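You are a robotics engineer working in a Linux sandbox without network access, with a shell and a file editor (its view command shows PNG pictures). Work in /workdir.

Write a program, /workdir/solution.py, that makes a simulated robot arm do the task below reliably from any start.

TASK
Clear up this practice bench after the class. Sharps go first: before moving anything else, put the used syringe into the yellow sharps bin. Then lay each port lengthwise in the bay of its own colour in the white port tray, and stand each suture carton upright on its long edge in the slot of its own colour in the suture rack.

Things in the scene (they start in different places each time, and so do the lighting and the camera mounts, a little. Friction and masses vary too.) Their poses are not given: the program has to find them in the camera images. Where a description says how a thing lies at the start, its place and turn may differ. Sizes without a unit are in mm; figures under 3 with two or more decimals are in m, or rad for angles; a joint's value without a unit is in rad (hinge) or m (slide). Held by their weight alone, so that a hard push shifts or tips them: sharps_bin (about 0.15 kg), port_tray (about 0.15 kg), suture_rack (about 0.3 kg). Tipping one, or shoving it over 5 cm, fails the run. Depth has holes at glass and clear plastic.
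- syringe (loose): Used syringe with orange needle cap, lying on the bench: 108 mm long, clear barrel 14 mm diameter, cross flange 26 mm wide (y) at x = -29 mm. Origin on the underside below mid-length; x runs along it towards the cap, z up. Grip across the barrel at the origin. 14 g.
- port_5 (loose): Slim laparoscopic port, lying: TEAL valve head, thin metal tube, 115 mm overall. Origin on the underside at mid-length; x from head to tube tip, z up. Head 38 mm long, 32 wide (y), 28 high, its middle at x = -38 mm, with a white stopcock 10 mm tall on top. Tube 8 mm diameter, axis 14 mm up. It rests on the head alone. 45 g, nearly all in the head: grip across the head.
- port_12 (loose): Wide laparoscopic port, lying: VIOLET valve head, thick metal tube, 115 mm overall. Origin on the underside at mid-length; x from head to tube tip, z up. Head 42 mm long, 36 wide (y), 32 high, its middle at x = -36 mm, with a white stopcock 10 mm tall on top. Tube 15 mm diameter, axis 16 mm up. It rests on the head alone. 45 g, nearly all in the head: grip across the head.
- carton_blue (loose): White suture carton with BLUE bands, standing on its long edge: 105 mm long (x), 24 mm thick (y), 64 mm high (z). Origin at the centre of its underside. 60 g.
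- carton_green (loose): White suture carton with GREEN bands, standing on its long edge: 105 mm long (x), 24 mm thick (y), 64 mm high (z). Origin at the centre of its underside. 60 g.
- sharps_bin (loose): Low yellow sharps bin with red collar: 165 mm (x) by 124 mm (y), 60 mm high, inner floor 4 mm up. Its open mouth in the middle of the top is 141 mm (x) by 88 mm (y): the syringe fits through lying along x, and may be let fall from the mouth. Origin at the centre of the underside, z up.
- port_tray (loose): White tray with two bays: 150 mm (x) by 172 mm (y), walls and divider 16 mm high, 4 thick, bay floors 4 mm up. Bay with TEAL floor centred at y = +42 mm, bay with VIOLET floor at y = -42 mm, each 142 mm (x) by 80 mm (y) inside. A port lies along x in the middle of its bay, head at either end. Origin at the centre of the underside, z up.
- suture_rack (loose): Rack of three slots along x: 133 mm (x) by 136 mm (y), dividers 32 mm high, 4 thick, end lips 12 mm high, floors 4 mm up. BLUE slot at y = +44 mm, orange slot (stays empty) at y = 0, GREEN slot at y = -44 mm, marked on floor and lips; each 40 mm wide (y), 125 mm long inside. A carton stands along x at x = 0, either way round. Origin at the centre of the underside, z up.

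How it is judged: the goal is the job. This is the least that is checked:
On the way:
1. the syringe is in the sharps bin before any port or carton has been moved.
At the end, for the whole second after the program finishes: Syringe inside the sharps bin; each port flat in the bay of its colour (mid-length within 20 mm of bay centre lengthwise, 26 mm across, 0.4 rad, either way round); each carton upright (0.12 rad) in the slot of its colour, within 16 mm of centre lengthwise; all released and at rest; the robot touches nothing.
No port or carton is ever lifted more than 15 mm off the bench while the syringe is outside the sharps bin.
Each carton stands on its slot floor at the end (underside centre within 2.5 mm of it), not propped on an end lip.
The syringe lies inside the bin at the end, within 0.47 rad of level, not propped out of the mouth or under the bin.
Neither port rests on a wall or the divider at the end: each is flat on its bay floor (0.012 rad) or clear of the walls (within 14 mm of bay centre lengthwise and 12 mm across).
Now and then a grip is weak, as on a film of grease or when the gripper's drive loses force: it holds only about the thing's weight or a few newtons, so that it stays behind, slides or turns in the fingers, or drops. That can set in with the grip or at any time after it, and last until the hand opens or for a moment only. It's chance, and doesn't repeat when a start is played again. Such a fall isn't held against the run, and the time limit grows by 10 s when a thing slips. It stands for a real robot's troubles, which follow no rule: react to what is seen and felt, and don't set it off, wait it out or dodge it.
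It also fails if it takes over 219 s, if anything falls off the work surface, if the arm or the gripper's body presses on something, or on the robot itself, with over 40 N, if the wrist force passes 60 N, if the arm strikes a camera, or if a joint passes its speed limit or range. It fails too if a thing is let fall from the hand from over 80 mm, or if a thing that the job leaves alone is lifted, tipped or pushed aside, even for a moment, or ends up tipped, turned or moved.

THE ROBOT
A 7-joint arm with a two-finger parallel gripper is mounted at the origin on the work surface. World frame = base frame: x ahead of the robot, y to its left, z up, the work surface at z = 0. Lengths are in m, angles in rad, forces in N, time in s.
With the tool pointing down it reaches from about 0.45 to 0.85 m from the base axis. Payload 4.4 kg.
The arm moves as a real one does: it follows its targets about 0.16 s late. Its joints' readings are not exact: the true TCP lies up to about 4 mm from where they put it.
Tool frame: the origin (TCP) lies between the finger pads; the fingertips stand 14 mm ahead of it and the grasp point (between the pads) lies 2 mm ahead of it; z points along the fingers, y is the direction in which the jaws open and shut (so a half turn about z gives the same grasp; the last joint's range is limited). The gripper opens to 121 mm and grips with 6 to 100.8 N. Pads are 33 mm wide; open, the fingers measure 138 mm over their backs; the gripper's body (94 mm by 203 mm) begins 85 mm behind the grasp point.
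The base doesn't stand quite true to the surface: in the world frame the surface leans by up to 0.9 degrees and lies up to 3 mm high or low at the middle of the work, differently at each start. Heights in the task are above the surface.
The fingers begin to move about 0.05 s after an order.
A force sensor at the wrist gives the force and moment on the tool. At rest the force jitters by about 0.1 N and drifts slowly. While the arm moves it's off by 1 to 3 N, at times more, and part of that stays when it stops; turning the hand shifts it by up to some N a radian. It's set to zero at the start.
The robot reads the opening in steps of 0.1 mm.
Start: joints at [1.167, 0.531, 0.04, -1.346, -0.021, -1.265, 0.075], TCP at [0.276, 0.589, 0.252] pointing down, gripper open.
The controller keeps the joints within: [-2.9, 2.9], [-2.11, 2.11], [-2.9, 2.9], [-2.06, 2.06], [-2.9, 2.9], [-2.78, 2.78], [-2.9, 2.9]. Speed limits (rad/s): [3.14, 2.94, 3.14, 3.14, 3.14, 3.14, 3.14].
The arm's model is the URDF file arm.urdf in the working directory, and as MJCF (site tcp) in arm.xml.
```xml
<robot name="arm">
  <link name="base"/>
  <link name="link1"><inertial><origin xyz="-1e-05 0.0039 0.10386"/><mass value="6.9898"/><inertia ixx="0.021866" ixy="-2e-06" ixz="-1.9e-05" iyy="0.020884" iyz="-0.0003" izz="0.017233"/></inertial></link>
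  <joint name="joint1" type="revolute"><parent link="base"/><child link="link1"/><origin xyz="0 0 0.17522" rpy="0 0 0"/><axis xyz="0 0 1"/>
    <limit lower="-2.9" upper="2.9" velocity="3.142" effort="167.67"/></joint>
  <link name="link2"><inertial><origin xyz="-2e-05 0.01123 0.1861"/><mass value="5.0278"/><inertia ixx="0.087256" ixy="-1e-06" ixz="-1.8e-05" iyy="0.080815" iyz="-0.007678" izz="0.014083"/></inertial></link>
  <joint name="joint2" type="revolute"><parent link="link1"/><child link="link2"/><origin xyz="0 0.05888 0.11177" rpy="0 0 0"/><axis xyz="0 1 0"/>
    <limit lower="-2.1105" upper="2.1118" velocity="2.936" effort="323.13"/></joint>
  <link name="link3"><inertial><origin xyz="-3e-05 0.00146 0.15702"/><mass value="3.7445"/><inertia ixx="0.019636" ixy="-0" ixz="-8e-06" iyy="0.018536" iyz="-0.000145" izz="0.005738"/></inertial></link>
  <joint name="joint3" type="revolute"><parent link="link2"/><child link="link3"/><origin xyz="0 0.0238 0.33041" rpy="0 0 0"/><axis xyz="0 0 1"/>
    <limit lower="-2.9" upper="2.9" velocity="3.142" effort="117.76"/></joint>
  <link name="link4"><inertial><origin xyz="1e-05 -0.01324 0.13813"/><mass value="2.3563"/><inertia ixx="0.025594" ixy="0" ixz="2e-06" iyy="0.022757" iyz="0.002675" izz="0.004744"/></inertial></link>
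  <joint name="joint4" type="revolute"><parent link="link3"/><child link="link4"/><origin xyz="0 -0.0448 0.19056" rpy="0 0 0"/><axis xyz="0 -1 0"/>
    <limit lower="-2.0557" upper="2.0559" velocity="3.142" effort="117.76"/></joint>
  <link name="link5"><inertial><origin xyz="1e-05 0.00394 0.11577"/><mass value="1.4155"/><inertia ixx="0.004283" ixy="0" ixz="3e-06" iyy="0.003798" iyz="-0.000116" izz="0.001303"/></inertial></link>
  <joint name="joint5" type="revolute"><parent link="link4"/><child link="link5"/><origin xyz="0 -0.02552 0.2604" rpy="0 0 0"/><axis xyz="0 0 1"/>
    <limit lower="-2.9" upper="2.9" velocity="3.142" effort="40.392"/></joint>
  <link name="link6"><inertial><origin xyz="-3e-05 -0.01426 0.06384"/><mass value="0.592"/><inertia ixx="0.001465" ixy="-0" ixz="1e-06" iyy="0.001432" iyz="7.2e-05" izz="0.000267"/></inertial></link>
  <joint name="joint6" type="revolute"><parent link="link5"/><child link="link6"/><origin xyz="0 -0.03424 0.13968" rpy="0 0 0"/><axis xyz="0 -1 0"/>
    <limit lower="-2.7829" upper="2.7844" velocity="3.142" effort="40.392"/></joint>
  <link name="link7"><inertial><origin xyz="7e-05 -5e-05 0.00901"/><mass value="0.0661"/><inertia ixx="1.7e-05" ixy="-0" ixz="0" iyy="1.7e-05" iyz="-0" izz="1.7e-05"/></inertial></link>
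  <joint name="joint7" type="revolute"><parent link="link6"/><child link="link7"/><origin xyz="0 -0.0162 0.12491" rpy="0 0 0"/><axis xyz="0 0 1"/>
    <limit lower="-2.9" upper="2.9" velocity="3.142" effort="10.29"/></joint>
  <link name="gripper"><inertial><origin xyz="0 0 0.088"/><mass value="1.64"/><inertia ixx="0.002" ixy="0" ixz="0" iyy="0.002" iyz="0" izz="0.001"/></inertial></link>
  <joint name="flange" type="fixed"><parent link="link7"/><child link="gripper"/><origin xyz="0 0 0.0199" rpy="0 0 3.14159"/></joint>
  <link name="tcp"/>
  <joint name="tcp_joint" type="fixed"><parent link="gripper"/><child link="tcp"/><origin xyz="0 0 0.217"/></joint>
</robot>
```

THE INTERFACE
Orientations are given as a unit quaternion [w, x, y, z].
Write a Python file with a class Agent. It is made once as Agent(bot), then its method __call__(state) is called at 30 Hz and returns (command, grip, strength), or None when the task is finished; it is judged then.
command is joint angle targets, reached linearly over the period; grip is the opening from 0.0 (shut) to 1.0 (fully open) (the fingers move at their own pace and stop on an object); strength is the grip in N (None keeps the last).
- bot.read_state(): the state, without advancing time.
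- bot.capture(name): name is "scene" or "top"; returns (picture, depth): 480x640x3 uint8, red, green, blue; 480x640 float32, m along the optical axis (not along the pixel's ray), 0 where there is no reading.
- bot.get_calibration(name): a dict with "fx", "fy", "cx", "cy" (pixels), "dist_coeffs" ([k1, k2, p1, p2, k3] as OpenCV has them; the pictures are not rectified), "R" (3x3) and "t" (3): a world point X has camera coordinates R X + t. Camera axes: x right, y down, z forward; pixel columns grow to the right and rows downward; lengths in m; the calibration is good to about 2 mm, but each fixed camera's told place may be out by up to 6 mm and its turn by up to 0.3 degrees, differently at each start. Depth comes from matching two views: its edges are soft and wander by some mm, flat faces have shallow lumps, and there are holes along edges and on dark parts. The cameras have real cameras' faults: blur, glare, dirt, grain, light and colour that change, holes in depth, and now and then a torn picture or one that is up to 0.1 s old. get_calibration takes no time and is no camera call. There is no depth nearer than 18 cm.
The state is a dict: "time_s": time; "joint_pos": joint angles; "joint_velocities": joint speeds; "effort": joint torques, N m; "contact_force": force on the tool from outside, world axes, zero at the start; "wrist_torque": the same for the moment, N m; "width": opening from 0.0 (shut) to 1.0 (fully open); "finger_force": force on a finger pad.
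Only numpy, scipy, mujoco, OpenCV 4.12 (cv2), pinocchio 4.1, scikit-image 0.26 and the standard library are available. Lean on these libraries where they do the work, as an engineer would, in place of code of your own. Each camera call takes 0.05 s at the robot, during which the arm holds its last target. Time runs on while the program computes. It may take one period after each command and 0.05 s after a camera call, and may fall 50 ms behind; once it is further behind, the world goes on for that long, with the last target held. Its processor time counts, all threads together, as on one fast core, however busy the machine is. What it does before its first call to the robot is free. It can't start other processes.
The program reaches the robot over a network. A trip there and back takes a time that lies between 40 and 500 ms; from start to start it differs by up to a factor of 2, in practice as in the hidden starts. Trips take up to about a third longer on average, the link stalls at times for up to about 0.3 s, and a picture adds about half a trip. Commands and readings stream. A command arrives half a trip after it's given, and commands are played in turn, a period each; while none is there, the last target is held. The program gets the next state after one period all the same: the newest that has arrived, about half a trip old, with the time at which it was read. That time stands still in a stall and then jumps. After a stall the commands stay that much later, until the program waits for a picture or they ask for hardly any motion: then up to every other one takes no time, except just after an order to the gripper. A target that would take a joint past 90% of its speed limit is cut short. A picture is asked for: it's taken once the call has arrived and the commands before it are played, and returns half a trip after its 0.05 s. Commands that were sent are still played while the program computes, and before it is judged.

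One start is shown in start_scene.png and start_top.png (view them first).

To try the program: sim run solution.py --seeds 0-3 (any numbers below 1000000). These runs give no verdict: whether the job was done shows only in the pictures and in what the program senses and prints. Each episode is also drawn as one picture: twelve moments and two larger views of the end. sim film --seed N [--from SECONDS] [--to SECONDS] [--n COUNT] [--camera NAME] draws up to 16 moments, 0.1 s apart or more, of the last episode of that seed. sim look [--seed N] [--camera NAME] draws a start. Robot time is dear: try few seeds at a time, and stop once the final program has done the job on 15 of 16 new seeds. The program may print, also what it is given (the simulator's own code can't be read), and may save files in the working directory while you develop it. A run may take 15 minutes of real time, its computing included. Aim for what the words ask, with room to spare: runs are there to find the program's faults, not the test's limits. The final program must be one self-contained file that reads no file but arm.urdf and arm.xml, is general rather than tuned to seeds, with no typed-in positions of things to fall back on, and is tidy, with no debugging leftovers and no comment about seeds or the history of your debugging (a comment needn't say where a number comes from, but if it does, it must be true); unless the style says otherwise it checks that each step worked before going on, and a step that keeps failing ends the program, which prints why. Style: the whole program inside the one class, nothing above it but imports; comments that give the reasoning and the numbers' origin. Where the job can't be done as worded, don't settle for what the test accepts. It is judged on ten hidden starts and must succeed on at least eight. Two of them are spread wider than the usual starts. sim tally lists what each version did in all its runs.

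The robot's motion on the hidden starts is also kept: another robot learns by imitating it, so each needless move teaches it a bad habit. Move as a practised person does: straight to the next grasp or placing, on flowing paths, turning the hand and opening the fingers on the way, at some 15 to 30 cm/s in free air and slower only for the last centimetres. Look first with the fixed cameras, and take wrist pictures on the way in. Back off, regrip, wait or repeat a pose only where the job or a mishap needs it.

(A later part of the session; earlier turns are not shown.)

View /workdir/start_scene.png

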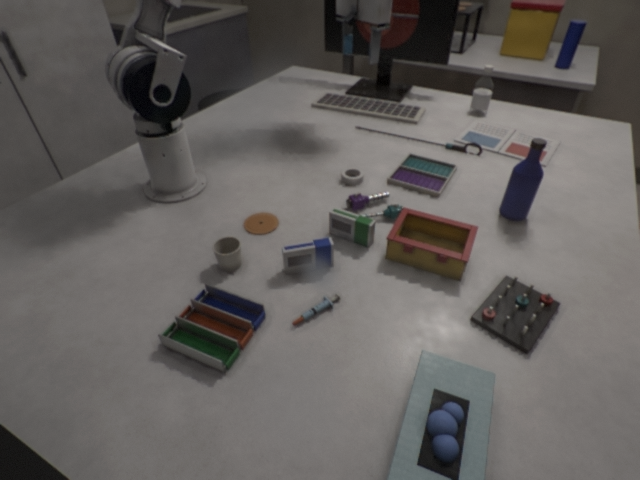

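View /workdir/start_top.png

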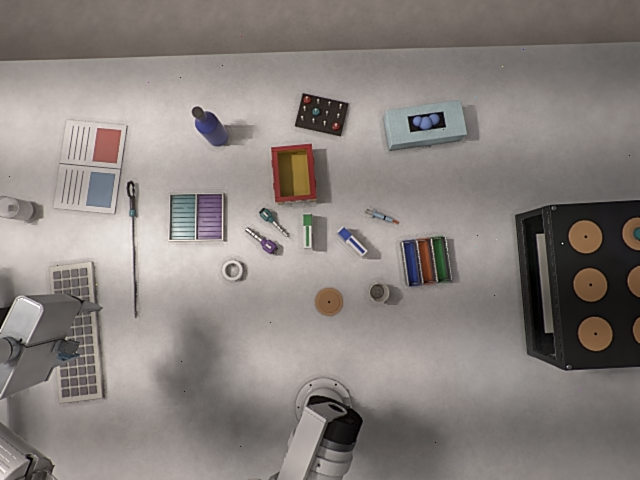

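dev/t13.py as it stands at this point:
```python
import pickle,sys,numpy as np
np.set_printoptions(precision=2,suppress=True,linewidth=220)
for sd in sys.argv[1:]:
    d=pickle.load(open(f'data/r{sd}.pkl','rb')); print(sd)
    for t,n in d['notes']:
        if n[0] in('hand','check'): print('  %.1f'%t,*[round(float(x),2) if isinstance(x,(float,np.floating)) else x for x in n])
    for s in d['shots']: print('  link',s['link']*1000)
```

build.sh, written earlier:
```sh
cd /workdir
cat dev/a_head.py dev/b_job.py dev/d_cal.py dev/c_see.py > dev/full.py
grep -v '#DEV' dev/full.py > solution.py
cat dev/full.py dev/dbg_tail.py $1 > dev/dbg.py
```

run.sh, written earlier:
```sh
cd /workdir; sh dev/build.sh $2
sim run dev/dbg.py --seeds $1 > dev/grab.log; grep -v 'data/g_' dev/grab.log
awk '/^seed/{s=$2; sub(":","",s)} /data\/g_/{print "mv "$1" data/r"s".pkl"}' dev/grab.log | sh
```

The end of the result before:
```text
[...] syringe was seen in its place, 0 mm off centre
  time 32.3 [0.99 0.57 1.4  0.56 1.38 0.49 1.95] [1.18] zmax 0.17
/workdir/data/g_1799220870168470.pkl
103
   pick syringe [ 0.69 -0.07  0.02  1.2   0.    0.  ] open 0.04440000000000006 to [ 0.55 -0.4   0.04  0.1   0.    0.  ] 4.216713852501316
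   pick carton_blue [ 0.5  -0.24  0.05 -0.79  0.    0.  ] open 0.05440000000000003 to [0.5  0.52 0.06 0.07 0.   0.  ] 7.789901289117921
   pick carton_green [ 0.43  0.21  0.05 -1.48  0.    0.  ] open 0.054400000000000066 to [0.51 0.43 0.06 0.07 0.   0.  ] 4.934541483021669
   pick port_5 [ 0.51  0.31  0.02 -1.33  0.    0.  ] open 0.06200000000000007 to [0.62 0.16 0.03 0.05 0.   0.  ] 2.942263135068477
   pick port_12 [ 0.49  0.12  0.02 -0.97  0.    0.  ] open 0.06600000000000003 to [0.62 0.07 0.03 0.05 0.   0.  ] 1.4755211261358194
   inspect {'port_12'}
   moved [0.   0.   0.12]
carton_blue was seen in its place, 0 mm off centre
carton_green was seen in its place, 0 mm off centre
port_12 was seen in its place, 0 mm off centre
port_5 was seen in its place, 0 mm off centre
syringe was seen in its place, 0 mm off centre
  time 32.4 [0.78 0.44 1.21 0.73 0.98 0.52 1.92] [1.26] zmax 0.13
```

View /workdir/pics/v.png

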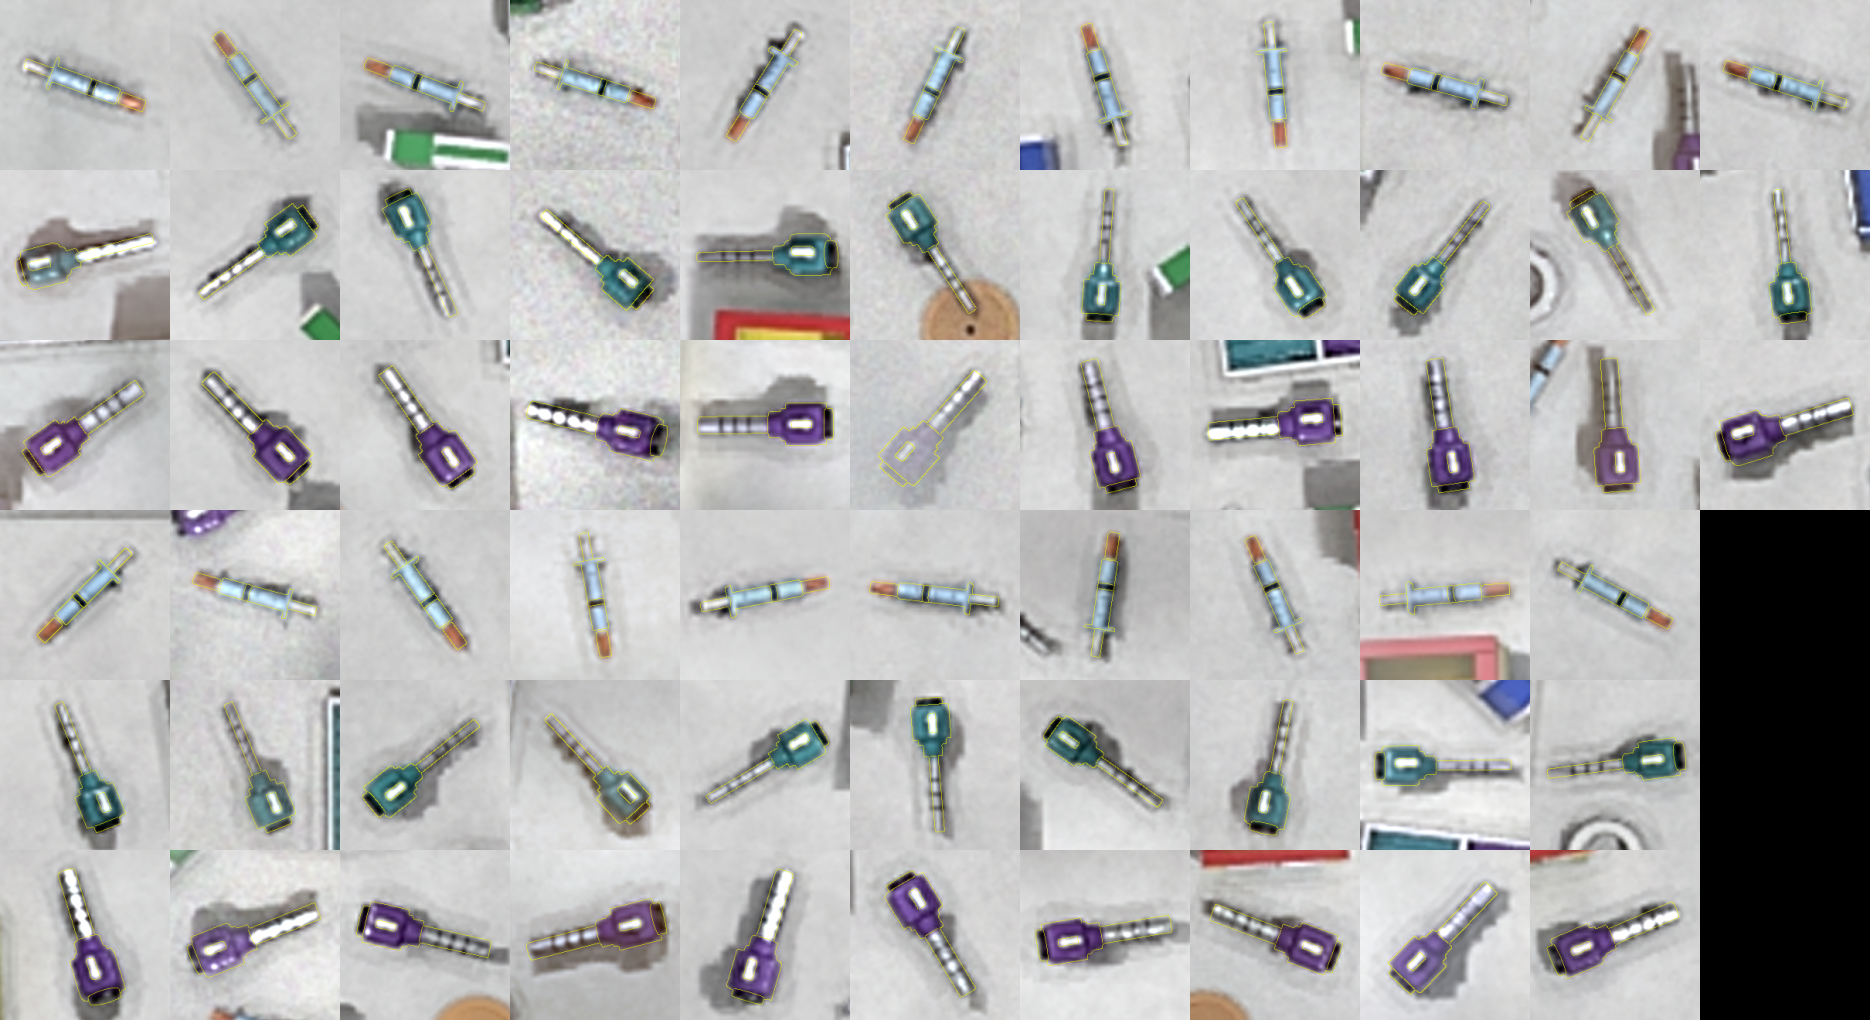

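```bash
cd /workdir && sh dev/run.sh 200,212,216,217 | grep -v " grip \|was seen"; sim tally | tail -2
```

```text
seed 200: ran (43.53 s, 1.97 s of it while the program computed)
  peaks (forces smoothed over 0.04 s; joint_speed as a share of its limit): {'wrist_N': 5.74, 'joint_speed': 0.54}
  printed:
    2.2 pick syringe [ 0.64 -0.28  0.02  0.59  0.    0.  ] open 0.044 to [ 0.71 -0.01  0.04 -0.09  0.    0.  ] 4.511
    11.9 release syringe None 13.636 11.998 [ 0.09 -0.05 -0.54]
    12.2 pick carton_blue [ 0.53 -0.07  0.05  0.43  0.    0.  ] open 0.054 to [ 0.47  0.44  0.06 -0.07  0.    0.  ] 9.513
    15.0 check syringe 0.936 [-4.44  2.59]
    19.4 release carton_blue None 23.916 11.973 [ 0.57  0.09 -0.83]
    19.7 pick carton_green [0.5  0.12 0.05 0.73 0.   0.  ] open 0.054 to [ 0.47  0.36  0.06 -0.07  0.    0.  ] 7.221
    23.0 check carton_blue 0.982 [ 2.82 -2.42]
    25.7 release carton_green None 23.916 11.977 [-0.38 -0.23 -1.45]
    26.0 pick port_5 [ 0.61  0.17  0.02 -0.94  0.    0.  ] open 0.062 to [ 0.52 -0.44  0.03 -0.04  0.    0.  ] 5.295
    33.1 release port_5 None 31.993 7.147 [-0.37 -0.12 -0.38]
    33.3 pick port_12 [ 0.47 -0.23  0.02  0.74  0.    0.  ] open 0.066 to [ 0.45 -0.52  0.03 -0.04  0.   -0.3 ] 3.522
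    36.2 check carton_green 0.986 [ 1.85 -2.45]
    36.2 check port_5 0.956 [-5.44  0.87]
    39.4 release port_12 None 36.084 11.961 [-0.13 -0.4  -1.01]
    42.0 check carton_blue 0.981 [ 2.41 -2.51]
    42.0 check carton_green 0.981 [ 1.66 -1.96]
    42.0 check port_12 0.892 [-0.45 -3.44]
    42.0 check port_5 0.907 [-5.34  0.13]
    42.0 check syringe 0.937 [-3.52  2.38]
seed 212: ran (42.79 s, 1.57 s of it while the program computed)
  peaks (forces smoothed over 0.04 s; joint_speed as a share of its limit): {'wrist_N': 6.33, 'joint_speed': 0.65}
  printed:
    2.2 pick syringe [ 0.68 -0.19  0.02  0.6   0.    0.  ] open 0.044 to [0.48 0.39 0.04 0.09 0.   0.  ] 5.368
    12.6 release syringe None 13.741 11.999 [ 0.28 -1.44 -0.65]
    15.6 check syringe 0.959 [ 7.65 -1.43]
    15.8 pick carton_blue [ 0.61  0.26  0.05 -0.02  0.    0.  ] open 0.054 to [0.62 0.14 0.06 0.15 0.   0.  ] 5.592
    20.2 release carton_blue None 23.916 11.979 [ 0.78  0.22 -0.58]
    20.5 pick carton_green [0.4  0.17 0.05 1.72 0.   0.  ] open 0.054 to [0.63 0.06 0.06 0.15 0.   0.  ] 5.904
    23.6 check carton_blue 0.979 [ 0.43 -2.82]
    26.7 release carton_green None 23.916 11.987 [ 0.29 -1.03 -0.55]
    26.8 pick port_12 [0.48 0.05 0.02 1.31 0.   0.  ] open 0.066 to [ 0.49 -0.46  0.03  0.04  0.    0.  ] 4.083
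    29.7 check carton_green 0.984 [-0.92 -0.02]
    33.4 release port_12 None 35.874 12.0 [ 0.72 -1.06 -0.09]
    33.5 pick port_5 [ 0.4  -0.22  0.02 -0.9   0.    0.  ] open 0.062 to [ 0.41 -0.38  0.03  0.04  0.    0.  ] 1.738
    36.5 check port_12 0.946 [-3.46 -2.21]
    39.0 release port_5 None 31.888 11.989 [-0.06 -1.44 -0.47]
    41.2 check carton_blue 0.985 [ 0.13 -1.51]
    41.2 check carton_green 0.982 [-0.38 -1.54]
    41.2 check port_12 0.969 [-2.34 -1.26]
    41.2 check port_5 0.943 [-1.69 -0.7 ]
    41.2 check syringe 0.95 [ 7.35 -1.73]
seed 216: ran (41.53 s, 1.63 s of it while the program computed)
  peaks (forces smoothed over 0.04 s; joint_speed as a share of its limit): {'wrist_N': 6.33, 'joint_speed': 0.52}
  printed:
    2.2 pick syringe [ 0.55  0.04  0.02 -0.14  0.    0.  ] open 0.044 to [0.58 0.4  0.04 0.03 0.   0.  ] 3.713
    11.0 release syringe None 13.846 3.132 [-1.56  0.27 -0.23]
    11.2 pick carton_blue [0.46 0.25 0.05 0.17 0.   0.  ] open 0.054 to [ 0.45 -0.43  0.06 -0.01  0.    0.  ] 8.791
    13.9 check syringe 0.969 [1.64 0.03]
    18.8 release carton_blue None 24.021 11.884 [-1.53  0.03 -0.75]
    19.0 pick port_12 [ 0.44 -0.11  0.02 -1.41  0.    0.  ] open 0.066 to [ 0.67 -0.15  0.03 -0.01  0.    0.  ] 6.394
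    22.2 check carton_blue 0.974 [-1.48 -1.54]
    25.2 release port_12 None 35.979 11.991 [-1.45  0.17 -0.64]
    25.4 pick port_5 [0.55 0.16 0.02 0.97 0.   0.  ] open 0.062 to [ 0.74 -0.06  0.03 -0.01  0.    0.  ] 4.268
    28.6 check port_12 0.98 [ 0.63 -4.69]
    31.5 release port_5 None 32.518 11.862 [-1.85  0.21 -0.44]
    31.6 pick carton_green [ 0.6  -0.25  0.05 -0.49  0.    0.  ] open 0.054 to [ 0.45 -0.51  0.06 -0.01  0.   -0.25] 3.117
    34.5 check port_5 0.974 [ 3.94 -2.21]
    37.6 release carton_green None 23.916 11.94 [-1.92  0.27 -0.03]
    40.0 check carton_blue 0.979 [-1.15 -1.77]
    40.0 check carton_green 0.928 [-4.29 -3.17]
    40.0 check port_12 0.95 [ 0.57 -4.59]
    40.0 check port_5 0.921 [ 5.47 -1.5 ]
    40.0 check syringe 0.956 [ 1.17 -0.27]
seed 217: ran (41.41 s, 1.58 s of it while the program computed)
  peaks (forces smoothed over 0.04 s; joint_speed as a share of its limit): {'wrist_N': 9.27, 'joint_speed': 0.63}
  printed:
    2.1 pick syringe [0.5  0.1  0.02 0.41 0.   0.  ] open 0.044 to [ 0.6  -0.04  0.04  0.04  0.    0.  ] 2.721
    10.0 release syringe None 13.741 11.998 [ 0.33  0.77 -0.68]
    10.2 pick carton_blue [ 0.58 -0.27  0.05  1.44  0.    0.  ] open 0.054 to [ 0.45 -0.44  0.06  0.06  0.    0.  ] 9.229
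    13.3 check syringe 0.921 [-1.48 -1.79]
    16.7 release carton_blue None 23.916 11.963 [ 0.46  0.8  -0.41]
    16.9 pick port_12 [ 0.44 -0.07  0.02  1.23  0.    0.  ] open 0.066 to [0.57 0.36 0.03 0.07 0.   0.  ] 8.601
    20.2 check carton_blue 0.975 [-0.23 -1.01]
    23.9 release port_12 None 36.399 11.9 [ 0.53  0.78 -0.39]
    24.0 pick port_5 [ 0.64  0.16  0.02 -0.2   0.    0.  ] open 0.062 to [0.56 0.44 0.03 0.07 0.   0.  ] 5.363
    29.8 release port_5 None 31.993 11.977 [ 0.92  0.31 -0.28]
    29.9 pick carton_green [ 0.49 -0.19  0.05 -0.34  0.    0.  ] open 0.054 to [ 0.45 -0.51  0.06  0.06  0.   -0.25] 5.986
    34.2 check port_12 0.975 [-0.25 -1.92]
    34.2 check port_5 0.964 [-3.33 -1.88]
    37.6 release carton_green None 23.916 12.001 [ 0.45 -0.1  -1.22]
    39.9 check carton_blue 0.981 [-1.19 -2.09]
    39.9 check carton_green 0.96 [-1.36 -4.39]
    39.9 check port_12 0.969 [ 0.74 -1.79]
    39.9 check port_5 0.954 [-1.57 -2.09]
    39.9 check syringe 0.944 [-1.12 -1.76]
seed 200 drawn, picture: /workdir/pics/film_72_200.png
seed 212 drawn, picture: /workdir/pics/film_72_212.png
seed 216 drawn, picture: /workdir/pics/film_72_216.png
seed 217 drawn, picture: /workdir/pics/film_72_217.png
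4 run
version 13, dev/dbg.py: 4 runs, on seeds 200,212,216-217; peak wrist force 9 N, highest fall 5 mm, largest shift of a thing to be left alone 0 mm
The program as it stands hasn't run.
```

```bash
cd /workdir && sh dev/build.sh; awk 'length>120{print FNR": "length}' solution.py; grep -n -i "seed\|debug\|DEV\|note(" solution.py; sed -n 108,300p solution.py; sed -n '/def _first_look/,/def _changes/p' solution.py; python - <<'E'
import ast,re
src=open('/workdir/solution.py').read(); t=ast.parse(src)
print([type(n).__name__ for n in t.body])
c=t.body[-1]
for f in c.body:
    if isinstance(f,ast.FunctionDef):
        if len(re.findall(r'\b'+f.name+r'\b',src))<2 and not f.name.startswith('__'): print('unused',f.name)
        st={n.id for n in ast.walk(f) if isinstance(n,ast.Name) and isinstance(n.ctx,ast.Store)}|{a.arg for a in f.args.args}; ld={n.id for n in ast.walk(f) if isinstance(n,ast.Name) and isinstance(n.ctx,ast.Load)}
        if st-ld-{'_'}: print(f.name,st-ld-{'_'})
E
```

```text
649:        views = [self._develop(*shot) for shot in self._capture(cameras)]
663:            top, scene = views = [self._develop(*shot) for shot in shots]
1262:    def _develop(self, camera, picture, depth, state):
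            return None
        return self.joints.copy(), self.opening / self.STROKE, self.STRENGTH

    # ------------------------------------------------------------------ the job

    def _job(self):
        self._first_look()
        tries = dict.fromkeys(self.ITEMS, 0)
        while True:
            waiting = [name for name in self.ITEMS if name not in self.placed]
            if not waiting and not self.unchecked:
                for name in sorted(self.placed - self.hidden):
                    gap = np.linalg.norm((self.poses[name] - self._home(name))[:2, 3])
                    print(f"{name} was seen in its place, {1000 * gap:.0f} mm off centre")
                return
            plan = (yield from self._choose(["syringe"] if "syringe" in waiting else waiting)) if waiting else None
            # Nothing else is touched until the syringe has been seen in the bin.
            if plan is None or ("syringe" in self.unchecked and not plan.shows_syringe):
                yield from self._inspect(plan)
                continue
            if plan.name in self.stale:
                yield from self._recover(plan.name, "may have been knocked")
                continue
            # Righting a fallen thing takes up to four moves; as many again are allowed for slips.
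            tries[plan.name] += 1
            if tries[plan.name] > 8:
                raise RuntimeError(f"{plan.name} is still not in its place after 8 tries")
            if (yield from self._pick(plan)):
                yield from self._place(plan)

    def _choose(self, names):
        """The next move: the one that starts the shortest round, unless a neighbour crowds it.
        A stray thing goes first, since it may be lying on others."""
        def route(order):
            stops = [self.target[:2]]
            for name in order:
                stops += [self.poses[name][:2, 3], self._home(name)[:2, 3]]
            return np.linalg.norm(np.diff(stops, axis=0), axis=1).sum()

        plans = []
        for name in sorted(names, key=lambda name: name != self.stray):
            plan = self._plan(name)
            if plan is not None:
                state = {"joint_pos": plan.joints, "width": plan.opening / self.STROKE}
                plan.shows_syringe = "syringe" in self.unchecked and bool(self._cameras_on("syringe", state))
                rounds = [order for order in itertools.permutations(names) if order[0] == name]
                plan.cost += min(map(route, rounds)) / self.SPEED
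                # Hiding the bin with the arm would cost a separate look, some 2 s.
                plan.cost += 2 * ("syringe" in self.unchecked and not plan.shows_syringe)
                plans.append(plan)
                if name == self.stray:
                    break
            yield
        if not plans:
            raise RuntimeError(f"there is no room or reach to move {' or '.join(names)}")
        return min(plans, key=lambda plan: plan.cost)

    def _pick(self, plan):
        """Go to a thing and grip it. After any trouble, look again and return False."""
        name, heights = plan.name, self._obstacles()
        boxes = self._hand_boxes(max(self.opening, plan.opening))
        if not self.hand_seen_close:
            # The fingertips must pass 3.5 mm over the bench, which needs the hand measured on the spot.
            hover = plan.grasp.copy()
            safe = self._safe_height(hover[None], self._hand_boxes(plan.opening), heights)[0]
            hover[2] = max(hover[2] + 0.025, safe + 0.012)
            yield from self._follow(self._arch(hover, boxes, heights, 0.012), opening=plan.opening, landing=0.4)
            yield from self._wait(0.2)
            self._look(self.cameras)
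            self.hand_seen_close = True
        # Readings come late: while they still show the last grip, any force belongs to the last placing.
        if (yield from self._follow(self._arch(plan.grasp, boxes, heights, 0.015),
                                    lambda: self._pressed() and self.state["finger_force"] < self.STRENGTH / 2,
                                    plan.opening, 0.2)):
            return (yield from self._recover(name, "was not reached, the hand met something"))
        yield from self._wait(0.1)
        # One picture checks what was put down before. It is taken while the fingers shut, except
        # that they stay open until the syringe has been seen in the bin.
        if "syringe" not in self.unchecked:
            self.opening = 0.0
            yield
        amiss = self._check(self._look(self._best_camera()), self.unchecked) if self.unchecked else None
        if amiss or "syringe" in self.unchecked:
            yield from self._let_go(plan.opening)
            return (yield from self._recover(amiss or "syringe", "was not seen in its place"))
        # A sound grip shows the thing's stated width and nearly the ordered force.
        for _ in range(3):
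            self.opening = 0.0
            yield from self._await(lambda: self.state["finger_force"] > 2 or self._width() < plan.width + 0.002, 2.0)
            yield from self._await(lambda: self.state["finger_force"] > 0.9 * self.STRENGTH, 0.3)
            # A thing that is only to be set down again may be held askew, by two edges.
            if abs(self._width() - plan.width) > 0.003 + 2 * plan.slack * (not plan.home):
                break
            if self.state["finger_force"] > 0.7 * self.STRENGTH:
                return True
            print(f"The grip on {name} feels weak; gripping again")
            yield from self._let_go(plan.opening)
        yield from self._let_go(plan.opening)
        return (yield from self._recover(name, "was not gripped firmly"))

    def _place(self, plan):
        """Carry the gripped thing to its release pose, feeling for it all the way, and let go."""
        name, width = plan.name, self._width()
        held = min(width, plan.width)
        # Ordered only just narrower than the thing, the fingers cannot snap shut above it if it
        # slides out on the way down, and then be driven onto it before the loss is reported.
        self.opening = held - 0.002
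        start = self.poses.pop(name)
        boxes, heights = self._hand_boxes(width, self._apply(plan.held, self.hull[name])), self._obstacles()

        def watch():
            # Touching down within 4 mm of the planned height is no trouble.
            down = np.linalg.norm(self._tool(self.state["joint_pos"])[:3, 3] - plan.release[:3]) < 0.004
            return "slipped out" if self._lost(held) else "met something" if self._pressed() and not down else None

        # 25 mm to spare under the load is about as far as it can slide without leaving the fingers.
        for margin in (0.025, 0.05):
            path = self._arch(plan.release, boxes, heights, margin, 0.02)
            trouble = yield from self._follow(path, watch, landing=0.15)
            arrived = np.linalg.norm(self.target[:2] - plan.release[:2]) < 0.01
            if trouble != "met something" or arrived:
                break
            yield from self._follow(np.array([self.target, self.target + (0, 0, 0.03, 0, 0, 0)]))
            yield from self._await(lambda: not self._pressed(), 1.0)
        else:
            raise RuntimeError(f"{name} keeps meeting something on its way")
        if not trouble:
            # The arm is 0.16 s behind its targets.
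            yield from self._wait(0.2)
            trouble = watch()
        self.opening = plan.release_opening
        if trouble == "slipped out":
            fallen = self._tool(self.state["joint_pos"]) @ plan.held
            stayed = np.linalg.norm((fallen - start)[:2, 3]) < 0.02
            self.poses[name] = start if stayed else fallen
            yield from self._recover(name, trouble, likely=stayed)
            return
        yield from self._wait(0.1)
        # Jaws that stayed wide across a rolled port have jammed on its edges instead of squaring it.
        askew = np.linalg.inv(self._hand_pose(plan.grasp)) @ start
        jammed = width > plan.width + 0.003 and abs(askew[1, :3]).max() < 0.95
        self.poses[name] = self._settled(name, self._hand_pose(plan.release) @ (askew if jammed else plan.held))
        if plan.home and not trouble:
            self.placed.add(name)
            self.unchecked.add(name)
        else:
            yield from self._recover(name, trouble or "was set down for a new grip")

    def _width(self):
        return self.state["width"] * self.STROKE

    def _lost(self, held):
        """Whether the fingers have closed on nothing, from holding a thing of this width."""
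        return self._width() < held - 0.001 and self.state["finger_force"] < 0.5

    def _pressed(self):
        """Whether the hand has met something. Free motion and gripping read up to 8 N at the wrist."""
        return np.linalg.norm(self.state["contact_force"]) > 16

    def _let_go(self, opening):
        self.opening = opening
        yield
        yield from self._await(lambda: self._width() > opening - 0.003, 1.5)

    def _await(self, condition, patience):
        end = self.state["time_s"] + patience
        while not condition() and self.state["time_s"] < end:
            yield

    def _wait(self, seconds):
        for _ in range(round(seconds / self.PERIOD)):
            yield

    # ------------------------------------------------------------------ checking and recovering

    def _home(self, name):
        return self.poses[self.ITEMS[name].holder] @ self._pose(self.ITEMS[name].spot)

    def _at_home(self, name, pose):
        """Whether a pose is in place. The bounds keep a port clear of the walls and a carton off the end lips."""
        local = np.linalg.inv(self._home(name)) @ pose
        if name == "syringe":
            middle = self._apply(local, self.ITEMS[name].middle)
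            return (abs(middle) < (0.06, 0.055, 0.025)).all() and abs(local[2, 0]) < 0.35
        return (abs(local[:3, 3]) < (0.008, 0.012, 0.002)).all() and local[2, 2] > 0.997 and abs(local[1, 0]) < 0.2

    def _in_sight(self, camera, points, state, thing=None):
        """Which points lie in a camera's picture clear of the arm. If they belong to a thing, given
        as (name, pose), they must be clear of other things and of the clutter too."""
        self._stage({**self.poses, **dict([thing] if thing else [])}, state)
        eye, pixels = camera.pose[:3, 3].copy(), self._project(camera, points)
        clear = (self._cast(eye, points - eye, arm=True)[2] == 0) & ((pixels > 5) & (pixels < (635, 475))).all(1)
        if thing:
    def _first_look(self):
        """Find the bench and all the things, bring the cameras to agree, and map the clutter."""
        for _ in range(3):
            self.cameras = [self._make_camera(name) for name in self.CAMERAS]
            self.poses = {}
            shots = self._capture(self.cameras)
            for camera, _, depth, _ in shots:
                self._level(camera, depth)
            top, scene = views = [self._develop(*shot) for shot in shots]
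            # The holders are big enough to be matched in the scene camera before it is corrected.
            for names, blurs in ((self.HOLDERS, (4, 3, 2, 1.5, 1)), (self.ITEMS, (1.5, 1, 1))):
                # Tallest first: each thing found is one look-alike less for the smaller ones.
                for name in sorted(names, key=lambda name: -self.extent[name][:, 2].max()):
                    self._spot(name, top)
                self._register(scene, blurs)
            if len(self.poses) == len(self.extent):
                break
        else:
            raise RuntimeError(f"{' and '.join(sorted(set(self.extent) - set(self.poses)))} cannot be found")
        for name, pose in self.poses.items():
            # Close behind something tall the scene camera's depth is smeared, and would spoil the fit.
            if self._fit(name, pose, [scene], blurs=(1,)).score > self.GOOD_MATCH:
                self.poses[name] = self._fit(name, pose, views, blurs=(1, 1)).pose
        self._start_link()
        for view in views:
            self._measure_hand(view)
        self._sync_target()
        self._map_clutter(views)

    def _spot(self, name, top):
        """Search the top view for a thing as it lies at the start, and keep its pose if it is found."""
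        ruled_out = self._covered(top, False, 2)
        if name == "syringe" or name.startswith("port"):
            # What is raised or dark all over a 70 mm disc (23 pixels) is no port or syringe,
            # though parts of it, like the peg board's rings, may look like one.
            taken = ((top.height > 0.005) | (top.rgb.mean(2) < 0.5)) & ~ruled_out
            disc = cv2.getStructuringElement(cv2.MORPH_ELLIPSE, (23, 23))
            ruled_out |= cv2.morphologyEx(taken.astype(np.uint8), cv2.MORPH_OPEN, disc) > 0
        plan = self._plan_view(top, self._view_features(top) * ~ruled_out[..., None])
        fits = [self._fit(name, pose, [top]) for pose in self._candidates(name, np.eye(4), plan, 5, 0.2)]
        fit = max(fits, key=lambda fit: fit.score, default=None)
        if fit is not None and name.startswith("port"):
            fit = self._best_heading(name, fits, top)
        if fit is not None and fit.score > self.FAIR_MATCH:
            self.poses[name] = self._fit(name, fit.pose, [top], blurs=(1, 1)).pose

    def _best_heading(self, name, fits, top):
        """The best fit of a port. Its head matches nearly as well whichever way the thin tube is
        drawn, and depth often misses the tube, so it is also sought as a streak in the picture."""
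        grey = np.clip(top.rgb.mean(2) * 128, 0, 255).astype(np.uint8)
        # Measured contrast: about 0.02 on the bare bench, and mostly over 0.15 on the metal.
        contrast = np.minimum(cv2.blur(cv2.absdiff(grey, cv2.medianBlur(grey, 11)) / 128, (3, 3)), 0.15)

        def streak(pose):
            pixels = self._project(top.camera, self._spine(name, pose)[3:])
            return ndimage.map_coordinates(contrast, pixels.T[::-1], order=1).mean()

        head, best = np.array(self.ITEMS[name].middle), max(fits, key=lambda fit: fit.score)
        turned = max((best.pose @ self._pose(head, z=turn) @ self._pose(-head) for turn in self.HEADINGS), key=streak)
        return max([*fits, self._fit(name, turned, [top])], key=lambda fit: fit.score + streak(fit.pose))

    def _covered(self, view, arm, grow):
        """The pixels of a view that the arm, or else the known things, cover, grown by some pixels."""
        self._stage(self.poses, view.state)
        rays = view.camera.rays[1::3, 1::3] @ view.camera.pose[:3, :3].T
        mask = (self._cast(view.camera.pose[:3, 3].copy(), rays, arm)[2] > 0).astype(np.uint8)
        mask = cv2.resize(mask, (640, 480), interpolation=cv2.INTER_NEAREST)
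        return cv2.dilate(mask, np.ones((2 * grow + 1,) * 2)) > 0

    def _map_clutter(self, views):
        """Keep the look and the heights of everything that is neither the arm nor one of the job's things."""
        self.clutter, heights = np.zeros(self.GRID_SHAPE), np.zeros((len(views), *self.GRID_SHAPE))
        for view, plan in zip(views, heights):
            camera = view.camera
            # The median removes speckle; what is left under 8 mm is the noise of the bare bench.
            depth = cv2.medianBlur(view.depth, 5)
            points = self._cloud(camera, depth)
            camera.unmapped = self._covered(view, True, 7)
            other = ~camera.unmapped & ~self._covered(view, False, 4)
            raised = other & (depth > 0) & (points[..., 2] > 0.008)
            coloured = other & (np.linalg.norm(self._chroma(cv2.blur(view.rgb, (5, 5))), axis=2) > 0.15)
            camera.back_height[raised] = points[raised, 2]
            camera.back_rgb[raised | coloured] = view.rgb[raised | coloured]
            np.maximum.at(plan, self._cells(points[raised]), points[raised, 2])
            if camera.name == "top":
                # Flat things show only by colour. They get a token height, so that nothing is set down on them.
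                self.clutter[self._cells(points[coloured & (depth > 0)])] = 0.002
        # From above, thin rims read up to 20 mm low. The scene camera sees them from the side, but it
        # smears edges far behind them, so it only adds height where the top camera sees something.
        top, scene = heights
        self.clutter = np.where(top > 0, np.clip(cv2.dilate(scene, np.ones((3, 3))), top, top + 0.025), self.clutter)
        self.clutter[[0, -1]] = self.clutter[:, [0, -1]] = 0

    def _changes(self, view):
['Import', 'ImportFrom', 'Import', 'Import', 'Import', 'ImportFrom', 'ImportFrom', 'ClassDef']
_next_turn {'self'}
_headings {'self'}
_cloud {'self'}
```

```bash
cd /workdir && cp solution.py dev/final_a.py; sim run solution.py --seeds 300-303 | sed 's/ was seen in its place, /:/; s/ mm off centre//' 
```

```text
seed 300: ran (55.96 s, 2.82 s of it while the program computed)
  peaks (forces smoothed over 0.04 s; joint_speed as a share of its limit): {'wrist_N': 5.7, 'joint_speed': 0.62}
  printed:
    port_5 was not seen in its place; looking for it
    port_5 was not seen in its place; looking for it
    carton_blue:3
    carton_green:1
    port_12:1
    port_5:6
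    syringe:1
seed 301: ran (40.16 s, 1.52 s of it while the program computed)
  peaks (forces smoothed over 0.04 s; joint_speed as a share of its limit): {'wrist_N': 5.91, 'joint_speed': 0.7}
  printed:
    carton_blue:2
    carton_green:3
    port_12:1
    port_5:3
    syringe:4
seed 302: ran (40.37 s, 1.58 s of it while the program computed)
  peaks (forces smoothed over 0.04 s; joint_speed as a share of its limit): {'wrist_N': 5.71, 'joint_speed': 0.65}
  printed:
    carton_blue:1
    carton_green:1
    port_12:0
    port_5:2
    syringe:2
seed 303: ran (43.29 s, 1.6 s of it while the program computed)
  peaks (forces smoothed over 0.04 s; joint_speed as a share of its limit): {'wrist_N': 6.28, 'joint_speed': 0.58}
  printed:
    carton_blue:2
    carton_green:2
    port_12:1
    port_5:2
    syringe:7
seed 300 drawn, picture: /workdir/pics/film_76_300.png
seed 301 drawn, picture: /workdir/pics/film_76_301.png
seed 302 drawn, picture: /workdir/pics/film_76_302.png
seed 303 drawn, picture: /workdir/pics/film_76_303.png
4 run
```

View /workdir/pics/film_76_300.png

```bash
cd /workdir && sh dev/run.sh 300 | grep -v "was seen"; python dev/t13.py 300 | grep hand
```

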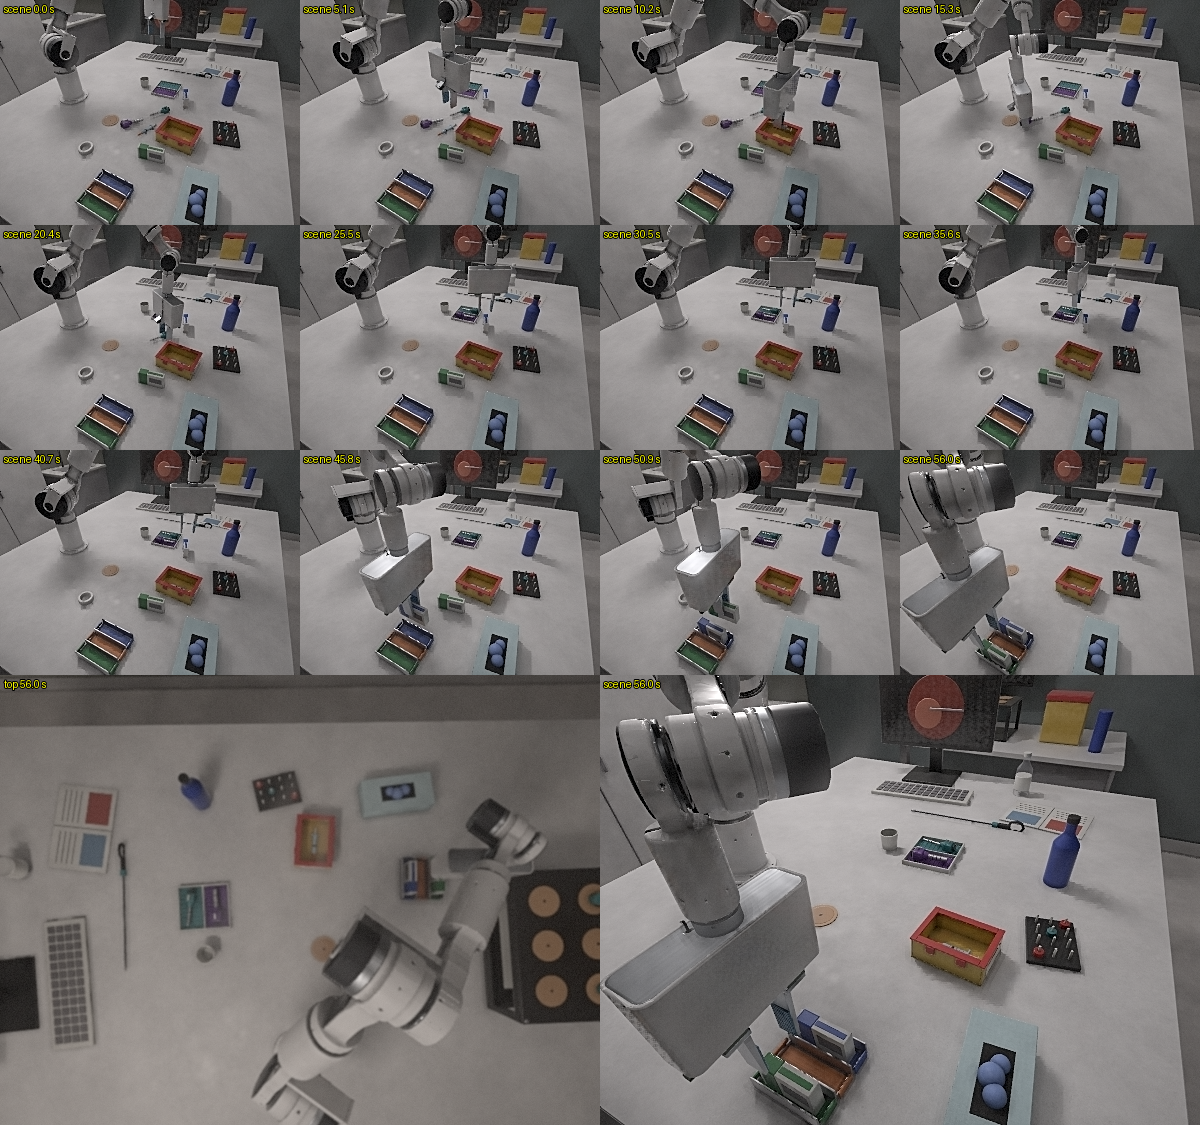

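```text
seed 300: ran (40.09 s, 1.55 s of it while the program computed)
  peaks (forces smoothed over 0.04 s; joint_speed as a share of its limit): {'wrist_N': 5.76, 'joint_speed': 0.61}
  printed:
    2.1 pick syringe [ 0.54 -0.07  0.02  1.18  0.    0.  ] open 0.044 to [ 0.69 -0.06  0.04 -0.07  0.    0.  ] 3.288
    8.0 grip 13.741 12.011
    11.0 release syringe None 13.741 11.999 [-0.32  0.22 -0.56]
    11.2 pick port_12 [ 0.43 -0.09  0.02  0.83  0.    0.  ] open 0.066 to [0.45 0.27 0.03 0.05 0.   0.  ] 8.352
    14.2 check syringe 0.945 [-1.17 -7.99]
    14.7 grip 36.084 11.929
    17.8 release port_12 None 36.084 11.934 [-0.71  0.07 -0.03]
    18.0 pick port_5 [0.56 0.1  0.02 0.96 0.   0.  ] open 0.062 to [0.52 0.36 0.03 0.05 0.   0.  ] 6.463
    20.9 grip 31.888 11.994
    23.6 release port_5 None 31.888 11.995 [-0.34 -0.25 -0.46]
    23.8 pick carton_blue [ 0.63  0.23  0.05 -1.21  0.    0.  ] open 0.054 to [ 0.57 -0.37  0.06 -0.01  0.    0.  ] 4.769
    26.7 check port_12 0.976 [-0.82 -1.21]
    26.8 grip 23.916 11.979
    30.8 release carton_blue None 23.916 11.986 [-0.52  0.16 -0.21]
    30.9 pick carton_green [ 0.63 -0.2   0.05  0.16  0.    0.  ] open 0.054 to [ 0.57 -0.46  0.06 -0.01  0.    0.  ] 1.593
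    33.6 check carton_blue 0.982 [-1.64 -0.14]
    33.6 check port_5 0.968 [-0.03 -0.68]
    33.7 grip 23.916 11.973
    36.5 release carton_green None 23.916 11.974 [-0.4   0.39 -0.64]
    38.5 check carton_blue 0.986 [-1.68 -0.64]
    38.5 check carton_green 0.984 [-0.96 -0.57]
    38.5 check port_12 0.938 [-0.53 -0.44]
    38.5 check port_5 0.93 [0.17 0.05]
    38.5 check syringe 0.935 [-1.45 -8.15]
seed 300 drawn, picture: /workdir/pics/film_77_300.png
1 run
  0.7 hand top [276.34 587.29 410.44] 1.13 [-1.95  0.46 -2.66] [1288.  263.  770.] [0.49 0.32 0.81]
  0.7 hand scene [276.15 586.16 411.75] 1.13 [ 1.31 -0.04  0.  ] [628. 256.   0.] [0.65 0.75 0.1 ]
  6.6 hand top [541.9  -71.05 201.84] 1.18 [ 0.    0.   -1.09] [ 15.   0. 209.] [-0.02  0.02  1.  ]
  6.6 hand scene [541.86 -71.33 202.16] 1.18 [ 0.56  0.33 -1.67] [1547.  704.  613.] [0.56 0.62 0.54]
  14.2 hand top [432.2  -88.44 179.14] 0.83 [ 0.    0.   -1.69] [  8.  26. 539.] [ 0.03 -0.05  1.  ]
  20.8 hand top [564.95 101.33 179.09] 0.96 [-0.19  0.   -0.09] [156.   1. 461.] [ 0.14 -0.06  0.99]
  26.7 hand top [630.49 227.93 208.09] -1.21 [-0.61  2.71 -0.43] [122.  83. 495.] [0.13 0.18 0.98]
  33.6 hand top [ 635.   -203.15  208.1 ] 0.16 [1.29 1.06 0.12] [ 69.  68. 280.] [0.14 0.13 0.98]
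  38.5 hand top [ 569.91 -455.3   307.88] -0.01 [ 1.83 -0.97  0.57] [103. 193. 466.] [0.13 0.38 0.92]
  38.5 hand scene [ 570.02 -454.95  308.4 ] -0.01 [-1.17 -0.14 -0.32] [8037.  907. 3974.] [0.73 0.14 0.67]
```

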